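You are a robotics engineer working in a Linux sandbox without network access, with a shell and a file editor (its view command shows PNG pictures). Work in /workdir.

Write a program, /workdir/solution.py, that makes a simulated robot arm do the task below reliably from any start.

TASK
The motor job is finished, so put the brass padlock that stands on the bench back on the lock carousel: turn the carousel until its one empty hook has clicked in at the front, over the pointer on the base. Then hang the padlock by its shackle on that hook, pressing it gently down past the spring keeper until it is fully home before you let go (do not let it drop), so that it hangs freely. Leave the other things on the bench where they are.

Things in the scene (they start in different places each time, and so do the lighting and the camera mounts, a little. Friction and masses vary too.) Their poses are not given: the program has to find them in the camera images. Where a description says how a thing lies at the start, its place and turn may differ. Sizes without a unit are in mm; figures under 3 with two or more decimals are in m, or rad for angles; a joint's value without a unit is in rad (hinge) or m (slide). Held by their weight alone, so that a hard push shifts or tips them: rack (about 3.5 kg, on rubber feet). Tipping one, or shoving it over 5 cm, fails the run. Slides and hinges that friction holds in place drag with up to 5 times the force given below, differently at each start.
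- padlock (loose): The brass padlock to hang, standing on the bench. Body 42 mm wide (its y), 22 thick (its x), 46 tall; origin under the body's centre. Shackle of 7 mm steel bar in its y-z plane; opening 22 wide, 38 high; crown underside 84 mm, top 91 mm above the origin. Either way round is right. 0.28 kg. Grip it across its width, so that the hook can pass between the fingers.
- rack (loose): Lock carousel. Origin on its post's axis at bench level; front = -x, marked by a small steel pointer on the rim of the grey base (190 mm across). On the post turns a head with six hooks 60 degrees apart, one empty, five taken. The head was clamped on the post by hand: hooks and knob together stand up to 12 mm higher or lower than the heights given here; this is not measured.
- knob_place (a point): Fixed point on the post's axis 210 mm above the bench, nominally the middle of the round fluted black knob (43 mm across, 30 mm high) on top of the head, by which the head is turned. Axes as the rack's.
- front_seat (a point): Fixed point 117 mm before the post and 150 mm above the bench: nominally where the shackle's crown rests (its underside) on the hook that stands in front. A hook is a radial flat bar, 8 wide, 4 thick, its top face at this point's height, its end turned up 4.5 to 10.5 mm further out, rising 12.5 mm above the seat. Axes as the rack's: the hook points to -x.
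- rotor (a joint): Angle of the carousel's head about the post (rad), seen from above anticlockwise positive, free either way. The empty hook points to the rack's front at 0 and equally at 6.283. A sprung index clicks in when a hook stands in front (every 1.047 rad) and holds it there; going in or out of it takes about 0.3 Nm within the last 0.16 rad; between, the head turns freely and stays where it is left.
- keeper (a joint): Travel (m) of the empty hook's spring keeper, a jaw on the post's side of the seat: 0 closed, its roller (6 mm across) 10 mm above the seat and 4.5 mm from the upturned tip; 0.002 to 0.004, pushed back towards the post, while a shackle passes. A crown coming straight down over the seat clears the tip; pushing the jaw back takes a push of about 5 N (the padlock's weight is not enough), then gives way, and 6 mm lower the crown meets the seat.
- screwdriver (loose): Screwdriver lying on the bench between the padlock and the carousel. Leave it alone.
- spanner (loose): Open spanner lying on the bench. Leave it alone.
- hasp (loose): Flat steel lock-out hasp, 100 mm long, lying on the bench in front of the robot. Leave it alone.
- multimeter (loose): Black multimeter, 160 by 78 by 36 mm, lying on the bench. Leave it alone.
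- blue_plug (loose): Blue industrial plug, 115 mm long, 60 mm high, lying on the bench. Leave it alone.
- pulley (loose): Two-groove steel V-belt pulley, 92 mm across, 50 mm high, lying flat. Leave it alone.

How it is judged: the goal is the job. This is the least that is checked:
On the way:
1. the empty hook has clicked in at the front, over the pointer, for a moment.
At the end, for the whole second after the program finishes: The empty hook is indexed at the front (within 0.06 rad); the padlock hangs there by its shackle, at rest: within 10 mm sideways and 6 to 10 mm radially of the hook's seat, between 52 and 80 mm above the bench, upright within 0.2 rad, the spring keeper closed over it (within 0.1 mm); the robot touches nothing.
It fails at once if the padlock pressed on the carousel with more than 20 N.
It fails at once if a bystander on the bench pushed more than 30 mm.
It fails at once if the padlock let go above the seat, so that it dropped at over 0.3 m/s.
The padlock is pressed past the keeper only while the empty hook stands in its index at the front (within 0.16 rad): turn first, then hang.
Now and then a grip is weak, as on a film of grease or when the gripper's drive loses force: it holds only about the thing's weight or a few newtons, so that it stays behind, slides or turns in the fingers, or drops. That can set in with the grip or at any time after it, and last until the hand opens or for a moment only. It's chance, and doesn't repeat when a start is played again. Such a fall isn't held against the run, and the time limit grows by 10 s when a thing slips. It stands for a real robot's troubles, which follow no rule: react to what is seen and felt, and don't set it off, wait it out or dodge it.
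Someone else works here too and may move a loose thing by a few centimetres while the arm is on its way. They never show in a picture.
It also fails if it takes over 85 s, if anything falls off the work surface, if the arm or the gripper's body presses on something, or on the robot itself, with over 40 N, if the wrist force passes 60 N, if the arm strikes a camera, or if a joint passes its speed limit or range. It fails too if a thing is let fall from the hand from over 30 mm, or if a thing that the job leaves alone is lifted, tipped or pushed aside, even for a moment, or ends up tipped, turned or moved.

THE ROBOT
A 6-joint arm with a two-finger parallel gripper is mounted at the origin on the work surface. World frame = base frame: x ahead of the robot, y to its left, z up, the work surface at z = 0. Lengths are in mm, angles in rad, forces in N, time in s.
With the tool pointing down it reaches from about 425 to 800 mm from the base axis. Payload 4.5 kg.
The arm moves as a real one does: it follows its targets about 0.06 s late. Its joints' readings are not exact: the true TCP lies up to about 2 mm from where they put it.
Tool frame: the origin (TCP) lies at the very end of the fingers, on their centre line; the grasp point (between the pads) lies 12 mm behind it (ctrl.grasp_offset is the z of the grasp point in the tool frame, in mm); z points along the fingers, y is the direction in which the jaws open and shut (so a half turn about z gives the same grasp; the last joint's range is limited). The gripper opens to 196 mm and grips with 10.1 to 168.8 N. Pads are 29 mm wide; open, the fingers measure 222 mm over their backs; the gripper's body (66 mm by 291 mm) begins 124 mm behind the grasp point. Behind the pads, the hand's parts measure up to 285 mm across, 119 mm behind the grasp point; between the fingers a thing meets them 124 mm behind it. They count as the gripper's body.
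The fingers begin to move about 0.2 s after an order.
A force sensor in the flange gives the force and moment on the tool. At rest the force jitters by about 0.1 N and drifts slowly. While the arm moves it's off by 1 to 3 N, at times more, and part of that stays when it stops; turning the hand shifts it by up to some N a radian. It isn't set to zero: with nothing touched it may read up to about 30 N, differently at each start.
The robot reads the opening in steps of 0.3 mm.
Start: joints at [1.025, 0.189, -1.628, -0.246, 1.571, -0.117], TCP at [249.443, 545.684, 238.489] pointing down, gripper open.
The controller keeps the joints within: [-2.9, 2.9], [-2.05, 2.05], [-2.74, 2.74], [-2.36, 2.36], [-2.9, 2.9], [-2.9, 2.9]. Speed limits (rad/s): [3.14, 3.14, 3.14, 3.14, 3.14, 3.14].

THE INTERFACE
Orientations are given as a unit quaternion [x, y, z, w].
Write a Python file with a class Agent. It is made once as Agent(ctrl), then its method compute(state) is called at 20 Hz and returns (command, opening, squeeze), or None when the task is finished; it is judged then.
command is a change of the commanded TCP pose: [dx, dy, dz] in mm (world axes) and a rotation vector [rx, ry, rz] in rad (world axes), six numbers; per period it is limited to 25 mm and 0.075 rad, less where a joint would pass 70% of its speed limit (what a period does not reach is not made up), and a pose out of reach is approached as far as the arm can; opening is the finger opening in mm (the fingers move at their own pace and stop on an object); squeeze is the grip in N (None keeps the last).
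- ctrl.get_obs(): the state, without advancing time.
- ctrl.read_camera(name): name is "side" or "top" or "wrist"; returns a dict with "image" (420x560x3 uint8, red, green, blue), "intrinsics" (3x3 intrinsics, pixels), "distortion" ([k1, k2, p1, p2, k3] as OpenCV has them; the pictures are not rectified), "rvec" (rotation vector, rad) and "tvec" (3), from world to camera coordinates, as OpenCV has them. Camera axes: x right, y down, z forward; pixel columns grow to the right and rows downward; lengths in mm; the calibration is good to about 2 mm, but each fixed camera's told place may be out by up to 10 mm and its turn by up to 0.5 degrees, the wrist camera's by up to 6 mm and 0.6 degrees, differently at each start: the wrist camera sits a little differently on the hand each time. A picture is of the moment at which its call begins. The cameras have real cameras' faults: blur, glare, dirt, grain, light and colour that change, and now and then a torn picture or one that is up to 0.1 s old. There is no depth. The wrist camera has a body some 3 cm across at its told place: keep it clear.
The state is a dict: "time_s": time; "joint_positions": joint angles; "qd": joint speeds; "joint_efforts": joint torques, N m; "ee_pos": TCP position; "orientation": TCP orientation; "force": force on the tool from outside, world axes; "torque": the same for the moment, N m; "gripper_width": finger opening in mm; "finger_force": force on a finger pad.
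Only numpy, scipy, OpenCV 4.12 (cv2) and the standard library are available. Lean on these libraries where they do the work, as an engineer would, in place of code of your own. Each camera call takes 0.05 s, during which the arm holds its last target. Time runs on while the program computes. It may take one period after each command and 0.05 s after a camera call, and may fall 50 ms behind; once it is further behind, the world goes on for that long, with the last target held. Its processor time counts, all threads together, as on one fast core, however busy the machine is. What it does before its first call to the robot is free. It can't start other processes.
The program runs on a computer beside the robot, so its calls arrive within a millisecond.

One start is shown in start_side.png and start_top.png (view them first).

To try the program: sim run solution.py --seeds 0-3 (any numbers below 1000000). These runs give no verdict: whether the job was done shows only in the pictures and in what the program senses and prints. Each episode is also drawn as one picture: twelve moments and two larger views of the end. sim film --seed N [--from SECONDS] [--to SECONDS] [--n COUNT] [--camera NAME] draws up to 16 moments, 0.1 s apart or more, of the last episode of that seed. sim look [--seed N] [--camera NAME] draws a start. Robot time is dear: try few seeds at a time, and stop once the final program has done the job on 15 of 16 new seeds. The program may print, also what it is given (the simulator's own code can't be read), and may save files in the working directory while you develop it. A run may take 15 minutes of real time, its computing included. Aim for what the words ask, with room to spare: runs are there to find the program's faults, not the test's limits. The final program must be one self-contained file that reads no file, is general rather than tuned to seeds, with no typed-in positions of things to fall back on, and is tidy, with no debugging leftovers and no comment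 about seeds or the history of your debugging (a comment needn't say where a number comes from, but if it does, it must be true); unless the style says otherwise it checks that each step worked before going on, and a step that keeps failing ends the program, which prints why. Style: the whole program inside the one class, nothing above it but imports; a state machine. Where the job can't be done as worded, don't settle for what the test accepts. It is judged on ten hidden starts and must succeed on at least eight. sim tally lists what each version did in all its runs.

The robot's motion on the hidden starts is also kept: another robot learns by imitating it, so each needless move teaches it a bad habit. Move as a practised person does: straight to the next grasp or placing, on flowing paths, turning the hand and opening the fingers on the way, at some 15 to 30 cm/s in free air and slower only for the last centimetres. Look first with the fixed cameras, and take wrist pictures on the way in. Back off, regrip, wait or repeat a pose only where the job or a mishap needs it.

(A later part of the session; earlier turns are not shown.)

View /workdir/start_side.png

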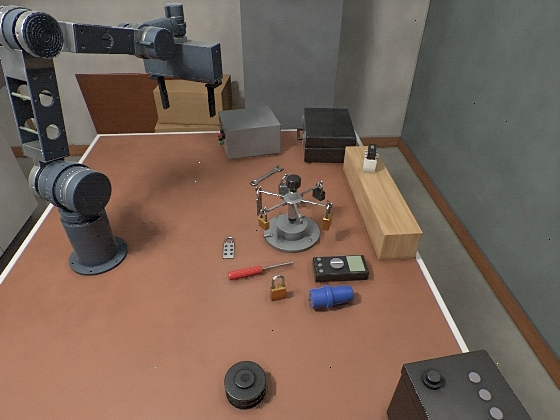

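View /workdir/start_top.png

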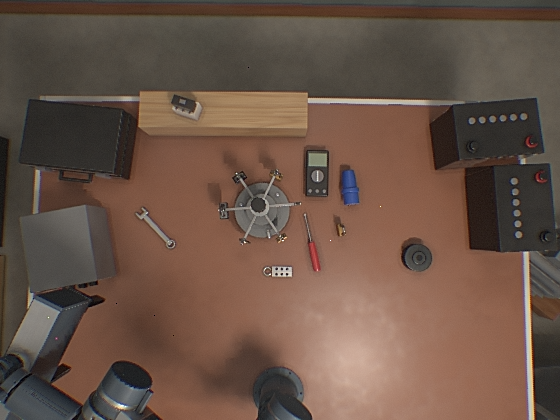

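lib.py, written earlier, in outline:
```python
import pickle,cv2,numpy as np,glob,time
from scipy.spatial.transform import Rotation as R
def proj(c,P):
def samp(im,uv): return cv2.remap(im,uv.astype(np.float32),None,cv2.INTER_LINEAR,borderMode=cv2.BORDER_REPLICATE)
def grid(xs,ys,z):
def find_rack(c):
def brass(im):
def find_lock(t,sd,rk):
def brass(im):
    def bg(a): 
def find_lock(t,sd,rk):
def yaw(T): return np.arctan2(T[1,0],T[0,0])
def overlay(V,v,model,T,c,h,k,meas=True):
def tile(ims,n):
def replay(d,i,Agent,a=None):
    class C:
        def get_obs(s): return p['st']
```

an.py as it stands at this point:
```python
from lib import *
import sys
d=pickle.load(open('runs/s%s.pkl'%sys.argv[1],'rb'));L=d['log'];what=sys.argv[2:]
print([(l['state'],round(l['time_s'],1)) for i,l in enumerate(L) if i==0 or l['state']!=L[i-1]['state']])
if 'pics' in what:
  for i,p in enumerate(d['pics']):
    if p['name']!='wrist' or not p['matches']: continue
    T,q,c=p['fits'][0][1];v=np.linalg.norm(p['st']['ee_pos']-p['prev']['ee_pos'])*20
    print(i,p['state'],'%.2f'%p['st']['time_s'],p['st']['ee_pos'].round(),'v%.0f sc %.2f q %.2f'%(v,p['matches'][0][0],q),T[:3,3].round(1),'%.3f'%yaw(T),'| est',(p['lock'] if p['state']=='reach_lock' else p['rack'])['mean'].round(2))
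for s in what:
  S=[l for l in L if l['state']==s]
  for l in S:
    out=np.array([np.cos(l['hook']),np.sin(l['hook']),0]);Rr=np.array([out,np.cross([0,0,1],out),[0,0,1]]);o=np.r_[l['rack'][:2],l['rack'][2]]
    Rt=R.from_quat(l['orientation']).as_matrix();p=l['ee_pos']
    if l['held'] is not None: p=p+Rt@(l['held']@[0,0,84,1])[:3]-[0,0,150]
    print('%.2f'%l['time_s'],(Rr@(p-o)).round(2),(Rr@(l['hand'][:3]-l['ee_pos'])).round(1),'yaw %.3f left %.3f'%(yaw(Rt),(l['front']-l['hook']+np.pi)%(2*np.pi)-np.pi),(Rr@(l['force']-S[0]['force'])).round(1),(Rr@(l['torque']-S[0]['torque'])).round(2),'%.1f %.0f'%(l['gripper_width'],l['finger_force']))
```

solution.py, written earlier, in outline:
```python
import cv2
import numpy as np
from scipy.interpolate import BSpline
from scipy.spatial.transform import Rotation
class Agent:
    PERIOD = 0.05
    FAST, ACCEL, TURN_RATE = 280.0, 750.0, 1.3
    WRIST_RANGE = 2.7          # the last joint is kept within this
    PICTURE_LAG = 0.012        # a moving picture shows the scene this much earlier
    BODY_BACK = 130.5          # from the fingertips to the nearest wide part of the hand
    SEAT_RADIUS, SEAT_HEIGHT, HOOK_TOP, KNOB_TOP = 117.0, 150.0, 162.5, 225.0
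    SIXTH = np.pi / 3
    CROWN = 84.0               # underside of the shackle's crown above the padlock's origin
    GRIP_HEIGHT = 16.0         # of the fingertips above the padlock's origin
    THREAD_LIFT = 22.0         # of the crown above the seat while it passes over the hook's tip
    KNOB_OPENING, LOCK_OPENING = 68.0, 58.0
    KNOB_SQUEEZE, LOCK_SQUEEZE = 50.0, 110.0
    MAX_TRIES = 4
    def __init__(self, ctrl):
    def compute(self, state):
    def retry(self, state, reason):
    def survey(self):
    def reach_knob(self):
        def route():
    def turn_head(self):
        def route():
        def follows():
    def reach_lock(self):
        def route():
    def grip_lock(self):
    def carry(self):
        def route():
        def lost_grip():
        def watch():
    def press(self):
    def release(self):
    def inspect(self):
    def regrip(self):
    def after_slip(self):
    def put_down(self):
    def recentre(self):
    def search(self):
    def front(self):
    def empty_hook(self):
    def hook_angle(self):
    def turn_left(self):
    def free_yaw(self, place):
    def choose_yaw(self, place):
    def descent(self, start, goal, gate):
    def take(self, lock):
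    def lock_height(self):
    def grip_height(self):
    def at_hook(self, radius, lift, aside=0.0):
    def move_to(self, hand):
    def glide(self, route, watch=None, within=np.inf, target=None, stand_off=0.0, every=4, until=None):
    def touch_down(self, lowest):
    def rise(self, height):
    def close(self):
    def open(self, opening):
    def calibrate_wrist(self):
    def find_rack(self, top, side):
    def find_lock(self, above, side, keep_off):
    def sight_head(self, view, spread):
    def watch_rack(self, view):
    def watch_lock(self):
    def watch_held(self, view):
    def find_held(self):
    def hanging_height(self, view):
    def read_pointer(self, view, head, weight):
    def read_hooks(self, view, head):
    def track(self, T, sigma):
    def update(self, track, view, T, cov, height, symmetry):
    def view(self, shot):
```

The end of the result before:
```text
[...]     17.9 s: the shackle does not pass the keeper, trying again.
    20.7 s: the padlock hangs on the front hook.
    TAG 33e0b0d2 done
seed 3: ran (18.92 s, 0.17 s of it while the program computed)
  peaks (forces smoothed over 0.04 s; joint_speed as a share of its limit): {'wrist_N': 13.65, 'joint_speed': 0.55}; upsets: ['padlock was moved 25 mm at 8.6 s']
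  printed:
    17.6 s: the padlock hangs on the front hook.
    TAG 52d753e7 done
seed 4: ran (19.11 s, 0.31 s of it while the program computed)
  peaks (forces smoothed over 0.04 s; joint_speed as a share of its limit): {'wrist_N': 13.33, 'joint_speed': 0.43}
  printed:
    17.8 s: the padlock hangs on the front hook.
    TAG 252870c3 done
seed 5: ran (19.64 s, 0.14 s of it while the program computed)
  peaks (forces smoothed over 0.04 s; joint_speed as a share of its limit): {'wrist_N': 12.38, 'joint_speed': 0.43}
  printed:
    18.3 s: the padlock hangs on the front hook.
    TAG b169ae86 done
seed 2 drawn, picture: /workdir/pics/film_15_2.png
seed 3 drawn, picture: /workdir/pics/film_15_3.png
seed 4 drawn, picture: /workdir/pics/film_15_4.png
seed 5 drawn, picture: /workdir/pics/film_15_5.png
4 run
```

```bash
cd /workdir; cat > an2.py <<'E'
from lib import *
import sys
for s in sys.argv[1:]:
  d=pickle.load(open('runs/s%s.pkl'%s,'rb'));L=d['log'];print('== seed',s,[(l['state'],round(l['time_s'],1)) for i,l in enumerate(L) if i==0 or l['state']!=L[i-1]['state']])
  v=d['votes'];k=v.argmax();print('votes %.2f second %.2f'%(v[k],v[np.abs(np.arange(len(v))-k)>12].max()),'loads',np.nanmean(d['loads'],0),'left %.3f'%((L[-1]['front']-L[-1]['hook']+np.pi)%(2*np.pi)-np.pi))
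  for i,p in enumerate(d['pics']):
    if p['name']!='wrist' or not p['fits'] or p['st'] is None: continue
    tool=np.eye(4);tool[:3,:3]=R.from_quat(p['st']['orientation']).as_matrix();tool[:3,3]=p['st']['ee_pos'];v=np.linalg.norm(p['st']['ee_pos']-p['prev']['ee_pos'])*20
    o='%d %s %.2f v%.0f'%(i,p['state'],p['st']['time_s'],v)
    if p['matches']: o+=' sc %.2f'%p['matches'][0][0]
    n0=None
    fits=p['fits'] if len(p['fits'])<8 else [max(p['fits'],key=lambda f:f[1][1])]
    for n,(T,q,c) in fits:
        if n==96: continue
        if T[2,3]<30 and (p['held'] is None or n<280): o+=' | %s %.3f q%.2f'%(T[:3,3].round(1),yaw(T),q)
        elif p['held'] is not None: D=np.linalg.inv(tool@p['held'])@T; o+=' | held %s %.3f q%.2f'%(D[:3,3].round(1),D[0,2],q)
        else: o+=' | hung z %.1f q%.2f'%(T[2,3]-66-p['rack']['mean'][2],q)
    print(o)
E
python3 -c "
from solution import Agent
a=Agent(None);print(len(a.head_model),len(a.lock_model),len(a.base_model))"; python3 an2.py 2 3 4 5;  python3 an.py 2 press | awk 'NR%2==1'
```

View /workdir/pics/film_15_2.png

```text
348 284 96
== seed 2 [('reach_knob', 0.0), ('turn_head', 4.2), ('reach_lock', 6.6), ('grip_lock', 10.1), ('carry', 10.5), ('after_slip', 12.6), ('carry', 12.8), ('after_slip', 14.1), ('press', 14.2), ('release', 19.7), ('inspect', 20.6), ('done', 20.7)]
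votes 2.85 second -0.00 loads [0.034 0.191 0.152 0.155 0.19  0.18 ] left -0.011
3 reach_knob 2.05 v241 sc 0.41 | [559.8 144.8   3.5] 0.805 q0.39
4 reach_knob 2.30 v207 sc 0.42 | [559.9 144.2   3.5] 0.802 q0.47
5 reach_knob 2.55 v179 sc 0.50 | [559.7 143.3   2.5] 0.800 q0.53
6 reach_knob 2.80 v140 sc 0.51 | [559.8 142.7   1.3] 0.801 q0.56
7 reach_knob 3.05 v121 sc 0.52 | [560.5 141.7   1.3] 0.803 q0.57
8 reach_knob 3.30 v105 sc 0.50 | [560.5 141.7   1.3] 0.804 q0.58
9 turn_head 4.75 v1 sc 0.27 | [560.2 141.    0.4] 1.287 q0.55
10 turn_head 5.40 v0 sc 0.47 | [561.2 140.2   0.1] 1.024 q0.48
11 turn_head 6.05 v5 sc 0.31 | [561.6 140.7   0.8] 1.756 q0.50
12 turn_head 6.60 v2 sc 0.30 | [561.3 140.8   1.8] 2.899 q0.55
13 reach_lock 8.15 v242 sc 0.62 | [ 469.4 -233.9    0. ] 1.054 q0.63
14 reach_lock 8.40 v209 sc 0.42 | [ 468.7 -234.7    0. ] 1.082 q0.48
15 reach_lock 8.65 v210 sc 0.35 | [ 484.2 -243.7    0. ] 1.089 q0.57
16 reach_lock 8.90 v190 sc 0.41 | [ 483.4 -246.     0. ] 1.070 q0.49
17 reach_lock 9.15 v167 sc 0.40 | [ 483. -247.    0.] 1.093 q0.49
18 reach_lock 9.40 v139 sc 0.45 | [ 483.  -246.9    0. ] 1.064 q0.56
19 reach_lock 9.65 v115 sc 0.50 | [ 483.3 -246.8    0. ] 1.070 q0.51
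20 carry 10.70 v111 | held [-2.6  0.3 -5. ] 0.018 q0.52 | held [-0.6  0.4 -1.3] 0.000 q0.37
21 carry 12.45 v223 sc 0.39 | held [-0.3 -2.  -6. ] -0.003 q0.69 | held [175.6  92.5 -91. ] 0.000 q0.28
22 after_slip 12.80 v1 | held [ 6.9 -0.  15.6] -0.405 q0.80
23 carry 13.20 v93 sc 0.55 | held [-0.7 -0.9  0.2] 0.018 q0.76 | held [-0.7 -0.9 -0. ] 0.012 q0.75 | held [  74.1   53.4 -185.4] 0.566 q0.49
24 carry 13.45 v236 sc 0.45 | held [-1.5 -2.3  0.8] 0.013 q0.75 | held [-1.5 -2.3  0.7] 0.009 q0.74 | held [  23.8   29.6 -191.1] 0.698 q0.37
25 carry 13.70 v144 sc 0.55 | held [-1.1 -0.7  1. ] -0.001 q0.49 | held [-1.1 -0.7  1.1] 0.000 q0.49 | held [   4.6    4.6 -168.3] 0.707 q0.36
26 carry 13.95 v98 sc 0.55 | held [-0.2  0.   1. ] -0.067 q0.52 | held [ -10.4    2.7 -153.3] 0.706 q0.48
27 after_slip 14.25 v1 | held [-15.1   0.6 -15.3] 0.406 q0.59
28 inspect 20.60 v41 sc 0.50 | [560.4 142.7  -1.3] 2.917 q0.57 | hung z 2.6 q0.58 | hung z 2.9 q0.58 | hung z 3.2 q0.58
29 inspect 20.70 v9 sc 0.48 | [560.3 142.7  -1.1] 2.917 q0.58 | hung z 1.1 q0.60 | hung z 1.3 q0.60 | hung z 1.6 q0.59
== seed 3 [('reach_knob', 0.0), ('turn_head', 4.1), ('reach_lock', 7.2), ('grip_lock', 11.0), ('carry', 11.4), ('press', 14.6), ('release', 16.6), ('inspect', 17.4), ('done', 17.6)]
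votes 2.54 second -0.32 loads [0.193 0.188 0.187 0.142 0.176 0.052] left 0.012
3 reach_knob 1.97 v244 sc 0.42 | [560.5 157.5 -11.2] 0.791 q0.54
4 reach_knob 2.22 v203 sc 0.51 | [560.7 156.7 -11.3] 0.789 q0.57
5 reach_knob 2.47 v186 sc 0.50 | [560.2 157.  -10.3] 0.789 q0.57
6 reach_knob 2.72 v141 sc 0.51 | [560.6 156.1 -10.8] 0.790 q0.54
7 reach_knob 2.97 v122 sc 0.51 | [561.5 154.9 -11.5] 0.790 q0.55
8 reach_knob 3.22 v107 sc 0.49 | [561.8 154.5 -10.3] 0.793 q0.53
9 turn_head 4.72 v0 sc 0.35 | [560.9 155.3 -12.2] 0.302 q0.53
10 turn_head 5.37 v0 sc 0.53 | [561.1 156.8 -12.6] 0.569 q0.51
11 turn_head 6.02 v0 sc 0.47 | [562.4 157.5 -12.6] -0.215 q0.53
12 turn_head 6.67 v1 sc 0.45 | [562.4 157.4 -14.6] -0.922 q0.56
13 turn_head 7.17 v1 sc 0.45 | [562.9 157.3 -14. ] -2.040 q0.58
14 reach_lock 9.02 v239 sc 0.15 | [ 430.8 -226.6    0. ] 0.924 q0.30
15 reach_lock 9.27 v225 sc 1.32 | [ 437.2 -213.6    0. ] 0.508 q0.48
16 reach_lock 9.52 v165 sc 0.41 | [ 437.3 -215.3    0. ] 0.476 q0.47
17 reach_lock 9.77 v159 sc 0.40 | [ 436.3 -217.     0. ] 0.504 q0.56
18 reach_lock 10.02 v165 sc 0.43 | [ 435.8 -217.8    0. ] 0.513 q0.56
19 reach_lock 10.27 v138 sc 0.47 | [ 436.1 -217.6    0. ] 0.536 q0.58
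20 reach_lock 10.52 v114 sc 0.48 | [ 436.1 -217.7    0. ] 0.537 q0.56
21 carry 11.57 v108 | held [-1.6  0.3 -5.1] 0.006 q0.63 | held [-0.1  0.2 -1.3] -0.000 q0.56
22 carry 12.97 v241 sc 0.43 | held [ 0.6 -3.   3.7] 0.012 q0.68 | held [-0.2 -2.8  0.1] -0.000 q0.67 | held [189.8  89.6 -84.4] -0.001 q0.48
23 carry 13.22 v195 sc 0.51 | held [ 0.4 -2.5  2.5] 0.011 q0.69 | held [-0.1 -2.3 -0. ] -0.000 q0.68 | held [194.3  47.8 -88.3] -0.000 q0.41
24 carry 13.47 v160 sc 0.53 | held [ 0.3 -2.   3.9] 0.015 q0.70 | held [-0.6 -1.6 -0. ] 0.000 q0.67 | held [189.6  13.8 -91.5] -0.000 q0.47
25 carry 13.72 v108 sc 0.59 | held [-1.1 -0.3  2.3] 0.017 q0.69 | held [-1.5 -0.  -0. ] 0.000 q0.67 | held [170.7   0.9 -90.3] 0.000 q0.49
26 carry 13.97 v87 sc 0.55 | held [-0.9  0.1  0.8] 0.004 q0.60 | held [-1.1  0.2 -0. ] 0.000 q0.61 | held [153.5   0.6 -89.4] 0.001 q0.49
27 carry 14.22 v71 sc 0.56 | held [-1.7  0.2 -2.6] -0.006 q0.66 | held [-0.9  0.1 -0. ] 0.000 q0.64 | held [138.2   0.2 -89.6] 0.001 q0.53
28 inspect 17.47 v40 sc 0.49 | [563.3 156.6 -12.2] -2.046 q0.64 | hung z -8.0 q0.49 | hung z -10.0 q0.49 | hung z -6.5 q0.48
29 inspect 17.57 v8 sc 0.51 | [563.1 156.6 -12. ] -2.047 q0.65 | hung z -12.0 q0.55 | hung z -8.0 q0.54 | hung z -6.9 q0.52
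== seed 4 [('reach_knob', 0.0), ('turn_head', 4.3), ('reach_lock', 7.1), ('grip_lock', 10.7), ('carry', 11.1), ('press', 14.8), ('release', 16.8), ('inspect', 17.6), ('done', 17.8)]
votes 2.62 second -0.32 loads [0.186 0.19  0.185 0.14  0.166 0.092] left -0.002
3 reach_knob 2.11 v245 sc 0.44 | [577.4 153.6  -0.8] 0.224 q0.48
4 reach_knob 2.36 v230 sc 0.45 | [577.1 154.3   1.5] 0.224 q0.44
5 reach_knob 2.61 v188 sc 0.46 | [579.  152.4  -0.9] 0.228 q0.49
6 reach_knob 2.86 v147 sc 0.48 | [578.8 152.2   0.3] 0.228 q0.52
7 reach_knob 3.11 v123 sc 0.47 | [579.6 151.2  -0.2] 0.228 q0.59
8 reach_knob 3.36 v108 sc 0.45 | [579.4 151.1  -0.1] 0.227 q0.56
9 turn_head 4.86 v1 sc 0.32 | [578.8 151.7  -1.4] -0.258 q0.57
10 turn_head 5.51 v0 sc 0.43 | [578.8 151.7  -1.2] 0.014 q0.47
11 turn_head 6.16 v0 sc 0.43 | [579.3 152.5  -1.4] -0.766 q0.55
12 turn_head 7.06 v1 sc 0.34 | [579.9 152.4  -0. ] -2.328 q0.58
13 reach_lock 8.71 v239 sc 0.40 | [ 488.2 -270.6    0. ] -1.257 q0.43
14 reach_lock 8.96 v233 sc 0.23 | [ 487.4 -268.8    0. ] -1.513 q0.35
15 reach_lock 9.21 v211 sc 0.28 | [ 488.1 -269.2    0. ] -1.355 q0.40
16 reach_lock 9.46 v191 sc 0.38 | [ 488.4 -268.6    0. ] -1.380 q0.43
17 reach_lock 9.71 v173 sc 0.50 | [ 488.4 -269.4    0. ] -1.367 q0.61
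18 reach_lock 9.96 v144 sc 0.47 | [ 488.1 -269.4    0. ] -1.394 q0.61
19 reach_lock 10.21 v120 sc 0.56 | [ 488.1 -269.8    0. ] -1.359 q0.71
20 carry 11.31 v112 | held [ 0.2  0.2 -2. ] -0.002 q0.76 | held [ 0.3  0.3 -1.3] -0.000 q0.80
21 carry 13.16 v223 sc 0.42 | held [ 1.1 -2.3  0.9] -0.035 q0.79 | held [ 0.8 -2.4  0. ] 0.000 q0.79 | held [173.7  96.6 -87. ] 0.001 q0.23
22 carry 13.41 v187 sc 0.38 | held [ 0.5 -1.9 -0. ] -0.034 q0.78 | held [ 0.4 -2.  -0. ] 0.000 q0.77 | held [182.9  54.9 -88. ] 0.001 q0.28
23 carry 13.66 v153 sc 0.47 | held [ 0.1 -1.5 -0.1] -0.036 q0.78 | held [-0.  -1.7 -0. ] 0.000 q0.76 | held [185.4  21.1 -86.7] 0.001 q0.35
24 carry 13.91 v110 sc 0.54 | held [-1.1 -0.3  0.2] -0.034 q0.77 | held [-1.2 -0.4 -0. ] 0.000 q0.71 | held [172.4  -0.4 -86.3] 0.002 q0.44
25 carry 14.16 v88 sc 0.56 | held [-1.   0.4  0.3] -0.033 q0.68 | held [-1.   0.2 -0. ] 0.000 q0.62 | held [154.1  -0.2 -86.8] 0.002 q0.46
26 carry 14.41 v72 sc 0.57 | held [-1.4  0.3 -2.2] 0.000 q0.67 | held [-0.8  0.2 -0. ] 0.000 q0.62 | held [138.1  -0.8 -86.7] 0.001 q0.49
27 inspect 17.66 v40 sc 0.54 | [580.8 152.5   2.4] -2.334 q0.52 | hung z -9.4 q0.53 | hung z 2.4 q0.50 | hung z 2.1 q0.48
28 inspect 17.76 v8 sc 0.56 | [580.6 152.6   2.6] -2.334 q0.57 | hung z -8.9 q0.50 | hung z -8.3 q0.58 | hung z -7.7 q0.51
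== seed 5 [('reach_knob', 0.0), ('turn_head', 4.1), ('reach_lock', 6.9), ('grip_lock', 10.8), ('carry', 11.2), ('press', 15.2), ('release', 17.3), ('inspect', 18.1), ('done', 18.3)]
votes 2.81 second -0.09 loads [0.176 0.198 0.179 0.14  0.141 0.053] left 0.002
3 reach_knob 1.99 v242 sc 0.42 | [576.7 157.6 -10.9] 0.382 q0.43
4 reach_knob 2.24 v205 sc 0.46 | [577.3 156.2 -12.8] 0.385 q0.48
5 reach_knob 2.49 v184 sc 0.46 | [578.7 155.1 -11.9] 0.386 q0.46
6 reach_knob 2.74 v141 sc 0.49 | [578.6 154.6 -12.9] 0.382 q0.55
7 reach_knob 2.99 v122 sc 0.48 | [579.3 153.4 -12.5] 0.384 q0.59
8 reach_knob 3.24 v106 sc 0.47 | [579.3 153.3 -12.7] 0.383 q0.57
9 turn_head 4.69 v2 sc 0.37 | [578.4 153.9 -13.3] -0.105 q0.54
10 turn_head 5.34 v0 sc 0.50 | [578.9 154.6 -14.7] 0.165 q0.62
11 turn_head 5.99 v1 sc 0.50 | [578.9 155.2 -15.5] -0.615 q0.63
12 turn_head 6.94 v3 sc 0.42 | [580.1 155.2 -16.4] -2.225 q0.65
13 reach_lock 8.84 v232 sc 0.55 | [ 557.8 -343.     0. ] -0.543 q0.47
14 reach_lock 9.09 v223 sc 0.42 | [ 556.7 -342.6    0. ] -0.590 q0.40
15 reach_lock 9.34 v208 sc 0.38 | [ 556.5 -342.3    0. ] -0.539 q0.43
16 reach_lock 9.59 v190 sc 0.40 | [ 555.4 -343.9    0. ] -0.525 q0.44
17 reach_lock 9.84 v176 sc 0.53 | [ 555.7 -345.     0. ] -0.528 q0.64
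18 reach_lock 10.09 v146 sc 0.54 | [ 555.4 -344.8    0. ] -0.535 q0.61
19 reach_lock 10.34 v122 sc 0.61 | [ 555.9 -345.1    0. ] -0.556 q0.60
20 carry 11.44 v115 | held [ 0.9  0.5 -2.1] -0.041 q0.74 | held [ 1.   0.  -1.4] 0.000 q0.81
21 carry 13.54 v221 sc 0.46 | held [ 0.5 -2.2 -2.2] 0.003 q0.82 | held [ 1.1 -2.2  0. ] 0.000 q0.82 | held [173.   89.8 -88.3] 0.002 q0.37
22 carry 13.79 v184 sc 0.43 | held [-0.2 -1.9 -2.9] 0.002 q0.81 | held [ 0.5 -1.9 -0. ] 0.000 q0.79 | held [181.8  49.4 -85.7] 0.002 q0.39
23 carry 14.04 v148 sc 0.47 | held [-0.4 -1.5 -1.5] 0.001 q0.78 | held [-0.  -1.5 -0. ] -0.000 q0.80 | held [183.2  17.6 -87.6] 0.002 q0.33
24 carry 14.29 v105 sc 0.51 | held [-2.1 -0.2 -2.9] 0.008 q0.73 | held [-1.2 -0.1 -0. ] 0.000 q0.73 | held [170.9  -1.6 -87.9] 0.002 q0.49
25 carry 14.54 v85 sc 0.54 | held [-0.8  0.3  1.1] 0.005 q0.65 | held [-0.9  0.3 -0. ] 0.000 q0.70 | held [151.7  -0.8 -89.6] 0.002 q0.52
26 carry 14.79 v69 sc 0.56 | held [-1.9  0.2 -3.5] 0.004 q0.70 | held [-0.9  0.2 -0. ] 0.000 q0.69 | held [137.6  -0.5 -89.2] 0.001 q0.57
27 inspect 18.19 v40 sc 0.48 | [579.8 153.9 -10.4] -2.227 q0.59 | hung z -9.2 q0.55 | hung z -5.7 q0.55 | hung z -9.3 q0.55
28 inspect 18.29 v8 sc 0.49 | [579.7 153.9 -10.5] -2.228 q0.57 | hung z -3.5 q0.60 | hung z -2.4 q0.59 | hung z -3.7 q0.54
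[('reach_knob', 0.0), ('turn_head', 4.2), ('reach_lock', 6.6), ('grip_lock', 10.1), ('carry', 10.5), ('after_slip', 12.6), ('carry', 12.8), ('after_slip', 14.1), ('press', 14.2), ('release', 19.7), ('inspect', 20.6), ('done', 20.7)]
14.35 [123.02   1.85  22.69] [-0.3 -2.6 -2.8] yaw -0.241 left 0.002 [0.8 0.8 0. ] [ 0.06 -0.08 -0.01] 41.4 110
14.45 [122.79   1.7   20.79] [-0.1 -2.4 -3.3] yaw -0.241 left 0.002 [-0.   0.1  0.3] [-0.    0.02  0.01] 41.4 110
14.55 [122.9    1.77  18.23] [-0.2 -2.5 -3.2] yaw -0.241 left 0.002 [ 0.5  0.2 -0.3] [ 0.01 -0.   -0.  ] 41.4 110
14.65 [122.98   1.83  15.73] [-0.3 -2.6 -3. ] yaw -0.240 left 0.002 [-0.   0.   0.4] [ 0.01 -0.02  0.01] 41.4 110
14.75 [122.6    1.57  14.13] [ 0.2 -2.2 -3.1] yaw -0.241 left 0.002 [-0.7  0.5  6.9] [ 0.03  0.62 -0.01] 41.4 110
14.85 [122.09   1.28  13.24] [ 0.9 -1.9 -4. ] yaw -0.241 left 0.002 [-2.1  0.3 10.1] [ 0.01  1.29 -0.01] 41.4 110
14.95 [121.51   1.21  12.24] [ 1.4 -1.8 -4.7] yaw -0.242 left 0.002 [-5.1  0.3 11.7] [0.01 2.05 0.  ] 41.4 110
15.05 [120.97   1.2   11.04] [ 1.7 -1.8 -4.9] yaw -0.242 left 0.002 [-8.5 -0.1 11.2] [-0.02  2.69  0.01] 41.4 110
15.15 [120.39   1.27   9.84] [ 1.8 -1.9 -4.9] yaw -0.242 left 0.002 [-9.6 -0.3 10.7] [-0.05  2.92  0.02] 41.4 110
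15.25 [119.86   1.35   8.57] [ 1.7 -2.  -4.8] yaw -0.242 left 0.002 [-10.3  -0.3   8.8] [-0.08  2.96  0.03] 41.4 110
15.35 [119.41   1.58   6.97] [ 1.4 -2.3 -4.4] yaw -0.242 left 0.002 [-12.2  -0.5   4.6] [-0.08  2.97  0.04] 41.4 110
15.45 [119.01   1.88   5.17] [ 1.  -2.7 -3.7] yaw -0.242 left 0.002 [-11.4   0.    3.4] [-0.04  2.55  0.01] 41.4 110
15.55 [118.6    2.04   3.56] [ 0.8 -2.8 -3.3] yaw -0.241 left 0.002 [-8.9  0.   2.8] [ 0.02  2.07 -0.01] 41.4 110
15.65 [118.34   1.86   2.19] [ 0.7 -2.6 -3.1] yaw -0.241 left 0.002 [-6.5 -0.7  4.1] [-0.14  1.68  0.05] 41.4 110
15.75 [117.93   1.39   1.65] [ 1.2 -2.  -3.6] yaw -0.241 left 0.002 [ 2.2  0.5 15.6] [ 0.07  0.86 -0.03] 41.4 110
15.85 [117.69   1.02   1.46] [ 1.8 -1.6 -3.5] yaw -0.242 left 0.002 [ 4.9  0.3 20.1] [ 0.04  0.65 -0.02] 41.4 110
15.95 [117.78   1.09   1.42] [ 1.9 -1.6 -3.5] yaw -0.242 left 0.002 [ 3.4 -0.1 19.2] [-0.04  0.88  0.02] 41.4 110
16.05 [117.86   1.14   1.41] [ 2.  -1.7 -3.8] yaw -0.242 left 0.002 [ 2.6 -0.2 18.7] [-0.05  1.02  0.03] 41.4 110
16.15 [117.87   1.15   1.37] [ 2.1 -1.7 -3.8] yaw -0.242 left 0.002 [ 2.8 -0.1 19.7] [-0.04  1.03  0.  ] 41.4 110
16.25 [117.96   1.14   1.34] [ 2.1 -1.7 -3.8] yaw -0.242 left 0.002 [ 2.  -0.2 19.1] [-0.04  1.17  0.02] 41.4 110
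16.35 [118.12   1.22   1.39] [ 2.5 -1.8  1.7] yaw -0.241 left 0.002 [-3.  -0.7 14.7] [-0.14  1.71  0.05] 41.4 110
16.45 [119.21   2.65   2.99] [ 0.6 -3.6 -0.8] yaw -0.241 left 0.002 [-13.5   0.6  -1.7] [ 0.1   2.61 -0.02] 41.4 110
16.55 [119.11   2.55   3.36] [ 0.7 -3.4 -2.3] yaw -0.241 left 0.002 [-10.4   0.8   1.2] [ 0.12  2.2  -0.02] 41.4 110
16.65 [118.87   2.14   2.73] [ 1.2 -2.9 -2.9] yaw -0.241 left 0.002 [-8.2  0.1  2.2] [-0.01  1.9   0.01] 41.4 110
16.75 [118.88   2.09   1.77] [ 1.5 -2.9 -2.7] yaw -0.241 left 0.002 [-5.1  0.2  7.4] [-0.05  1.69  0.03] 41.4 110
16.85 [118.9    2.05   1.74] [ 2.3 -2.8  2.8] yaw -0.242 left 0.002 [-8.2 -0.3  5.4] [-0.16  2.14  0.07] 41.4 110
16.95 [120.12   3.03   4.54] [ 3.6 -3.9  7.1] yaw -0.241 left 0.002 [-11.4   0.8  -6.6] [0.01 2.12 0.02] 41.4 110
17.05 [120.84   2.63  11.26] [ 2.9 -3.4  4.3] yaw -0.240 left 0.002 [-3.1 -0.1  2.9] [-0.01  1.02  0.01] 41.4 110
17.15 [121.35   2.08  15.68] [ 1.6 -2.7  2.2] yaw -0.240 left 0.002 [0.4 0.2 0.2] [-0.03  0.49  0.  ] 41.4 110
17.25 [121.42   2.23  17.66] [ 1.1 -2.8  1.7] yaw -0.240 left 0.002 [-0.6 -0.1 -0. ] [-0.02  0.62  0.01] 41.4 110
17.35 [121.49   2.32  18.72] [ 0.7 -2.8  1.6] yaw -0.240 left 0.002 [-0.1 -0.7 -0. ] [-0.02  0.76 -0.  ] 41.4 110
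17.45 [121.48   2.39  19.45] [ 0.5 -2.9  1.5] yaw -0.240 left 0.002 [-0.7 -0.1 -0.9] [-0.02  0.87  0.  ] 41.4 110
17.55 [121.44   2.44  19.98] [ 0.4 -2.9  1.4] yaw -0.240 left 0.002 [-0.5 -0.   0.1] [-0.01  0.98  0.  ] 41.4 110
17.65 [121.39   2.48  20.34] [ 0.3 -2.9  1.4] yaw -0.240 left 0.002 [-0.7  0.5  0.3] [-0.    1.08  0.  ] 41.4 110
17.75 [121.33   2.52  20.65] [ 0.2 -2.9  1.3] yaw -0.241 left 0.002 [-0.2  0.5 -1.2] [-0.01  1.18  0.01] 41.4 110
17.85 [121.12   2.49  21.46] [ 0.4 -2.8  0.5] yaw -0.241 left 0.002 [-0.4  0.2  0.5] [-0.02  1.28  0.01] 41.4 110
17.95 [120.99   2.5   21.75] [-0.5 -2.8 -0.9] yaw -0.241 left 0.002 [-0.6  0.5 -0.1] [-0.01  1.39  0.  ] 41.4 110
18.05 [120.78   2.49  20.82] [-1.  -2.8 -2.4] yaw -0.241 left 0.002 [-0.3  0.7 -0.3] [ 0.05  1.31 -0.  ] 41.4 110
18.15 [120.38   2.31  18.94] [-0.5 -2.5 -2.9] yaw -0.241 left 0.002 [-0.7  0.1  0.1] [-0.01  1.41 -0.  ] 41.4 110
18.25 [120.37   2.3   16.63] [-0.5 -2.5 -2.3] yaw -0.241 left 0.002 [-0.6 -0.2  0.7] [ 0.01  1.39 -0.  ] 41.4 110
18.35 [120.39   2.33  14.89] [-0.6 -2.6 -1.7] yaw -0.241 left 0.002 [-0.7  0.1  0.3] [0.01 1.4  0.  ] 41.4 110
18.45 [120.3    2.31  13.78] [-0.4 -2.5 -1.8] yaw -0.241 left 0.002 [-0.3 -0.1  0.5] [ 0.01  1.4  -0.01] 41.4 110
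18.55 [120.28   2.25  12.66] [-0.4 -2.5 -1.9] yaw -0.241 left 0.002 [ 1.2 -0.3  1. ] [ 0.    1.12 -0.  ] 41.4 110
18.65 [120.38   2.21  11.43] [-0.5 -2.4 -1.9] yaw -0.241 left 0.002 [2.  0.  1.9] [-0.    0.85  0.  ] 41.4 110
18.75 [120.35   2.2   10.29] [-0.4 -2.4 -1.9] yaw -0.241 left 0.002 [1.5 0.2 2.5] [ 0.01  0.93 -0.  ] 41.4 110
18.85 [120.24   2.14   9.22] [-0.3 -2.3 -2.1] yaw -0.241 left 0.002 [ 0.6 -0.1  2.6] [ 0.01  1.09 -0.  ] 41.4 110
18.95 [120.2    2.14   8.03] [-0.3 -2.3 -2.1] yaw -0.241 left 0.002 [-0.5 -0.4  1.6] [0.   1.43 0.  ] 41.4 110
19.05 [120.25   2.21   6.72] [-0.3 -2.4 -1.9] yaw -0.241 left 0.002 [-1.1  0.1  0.2] [-0.    1.64  0.01] 41.4 110
19.15 [120.28   2.3    5.43] [-0.4 -2.5 -1.8] yaw -0.241 left 0.002 [-1.9  0.1 -0. ] [-0.01  1.77  0.  ] 41.4 110
19.25 [120.26   2.36   4.27] [-0.3 -2.6 -1.6] yaw -0.241 left 0.002 [-2.   0.2  0.1] [ 0.01  1.81 -0.  ] 41.4 110
19.35 [120.21   2.34   3.39] [-0.3 -2.5 -1.5] yaw -0.241 left 0.002 [-2.   0.3  0.6] [0.01 1.77 0.  ] 41.4 110
19.45 [120.22   2.34   2.6 ] [-0.3 -2.5 -1.4] yaw -0.241 left 0.002 [-2.2 -0.1  0.7] [-0.02  1.75 -0.  ] 41.4 110
19.55 [120.16   2.31   1.99] [-0.2 -2.5 -1.5] yaw -0.241 left 0.002 [-0.8 -0.2  2.7] [-0.08  1.49 -0.01] 41.4 110
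19.65 [119.9    2.17   1.67] [ 0.1 -2.3 -1.9] yaw -0.241 left 0.002 [1.4 0.1 8. ] [-0.01  0.91 -0.  ] 41.4 110
```

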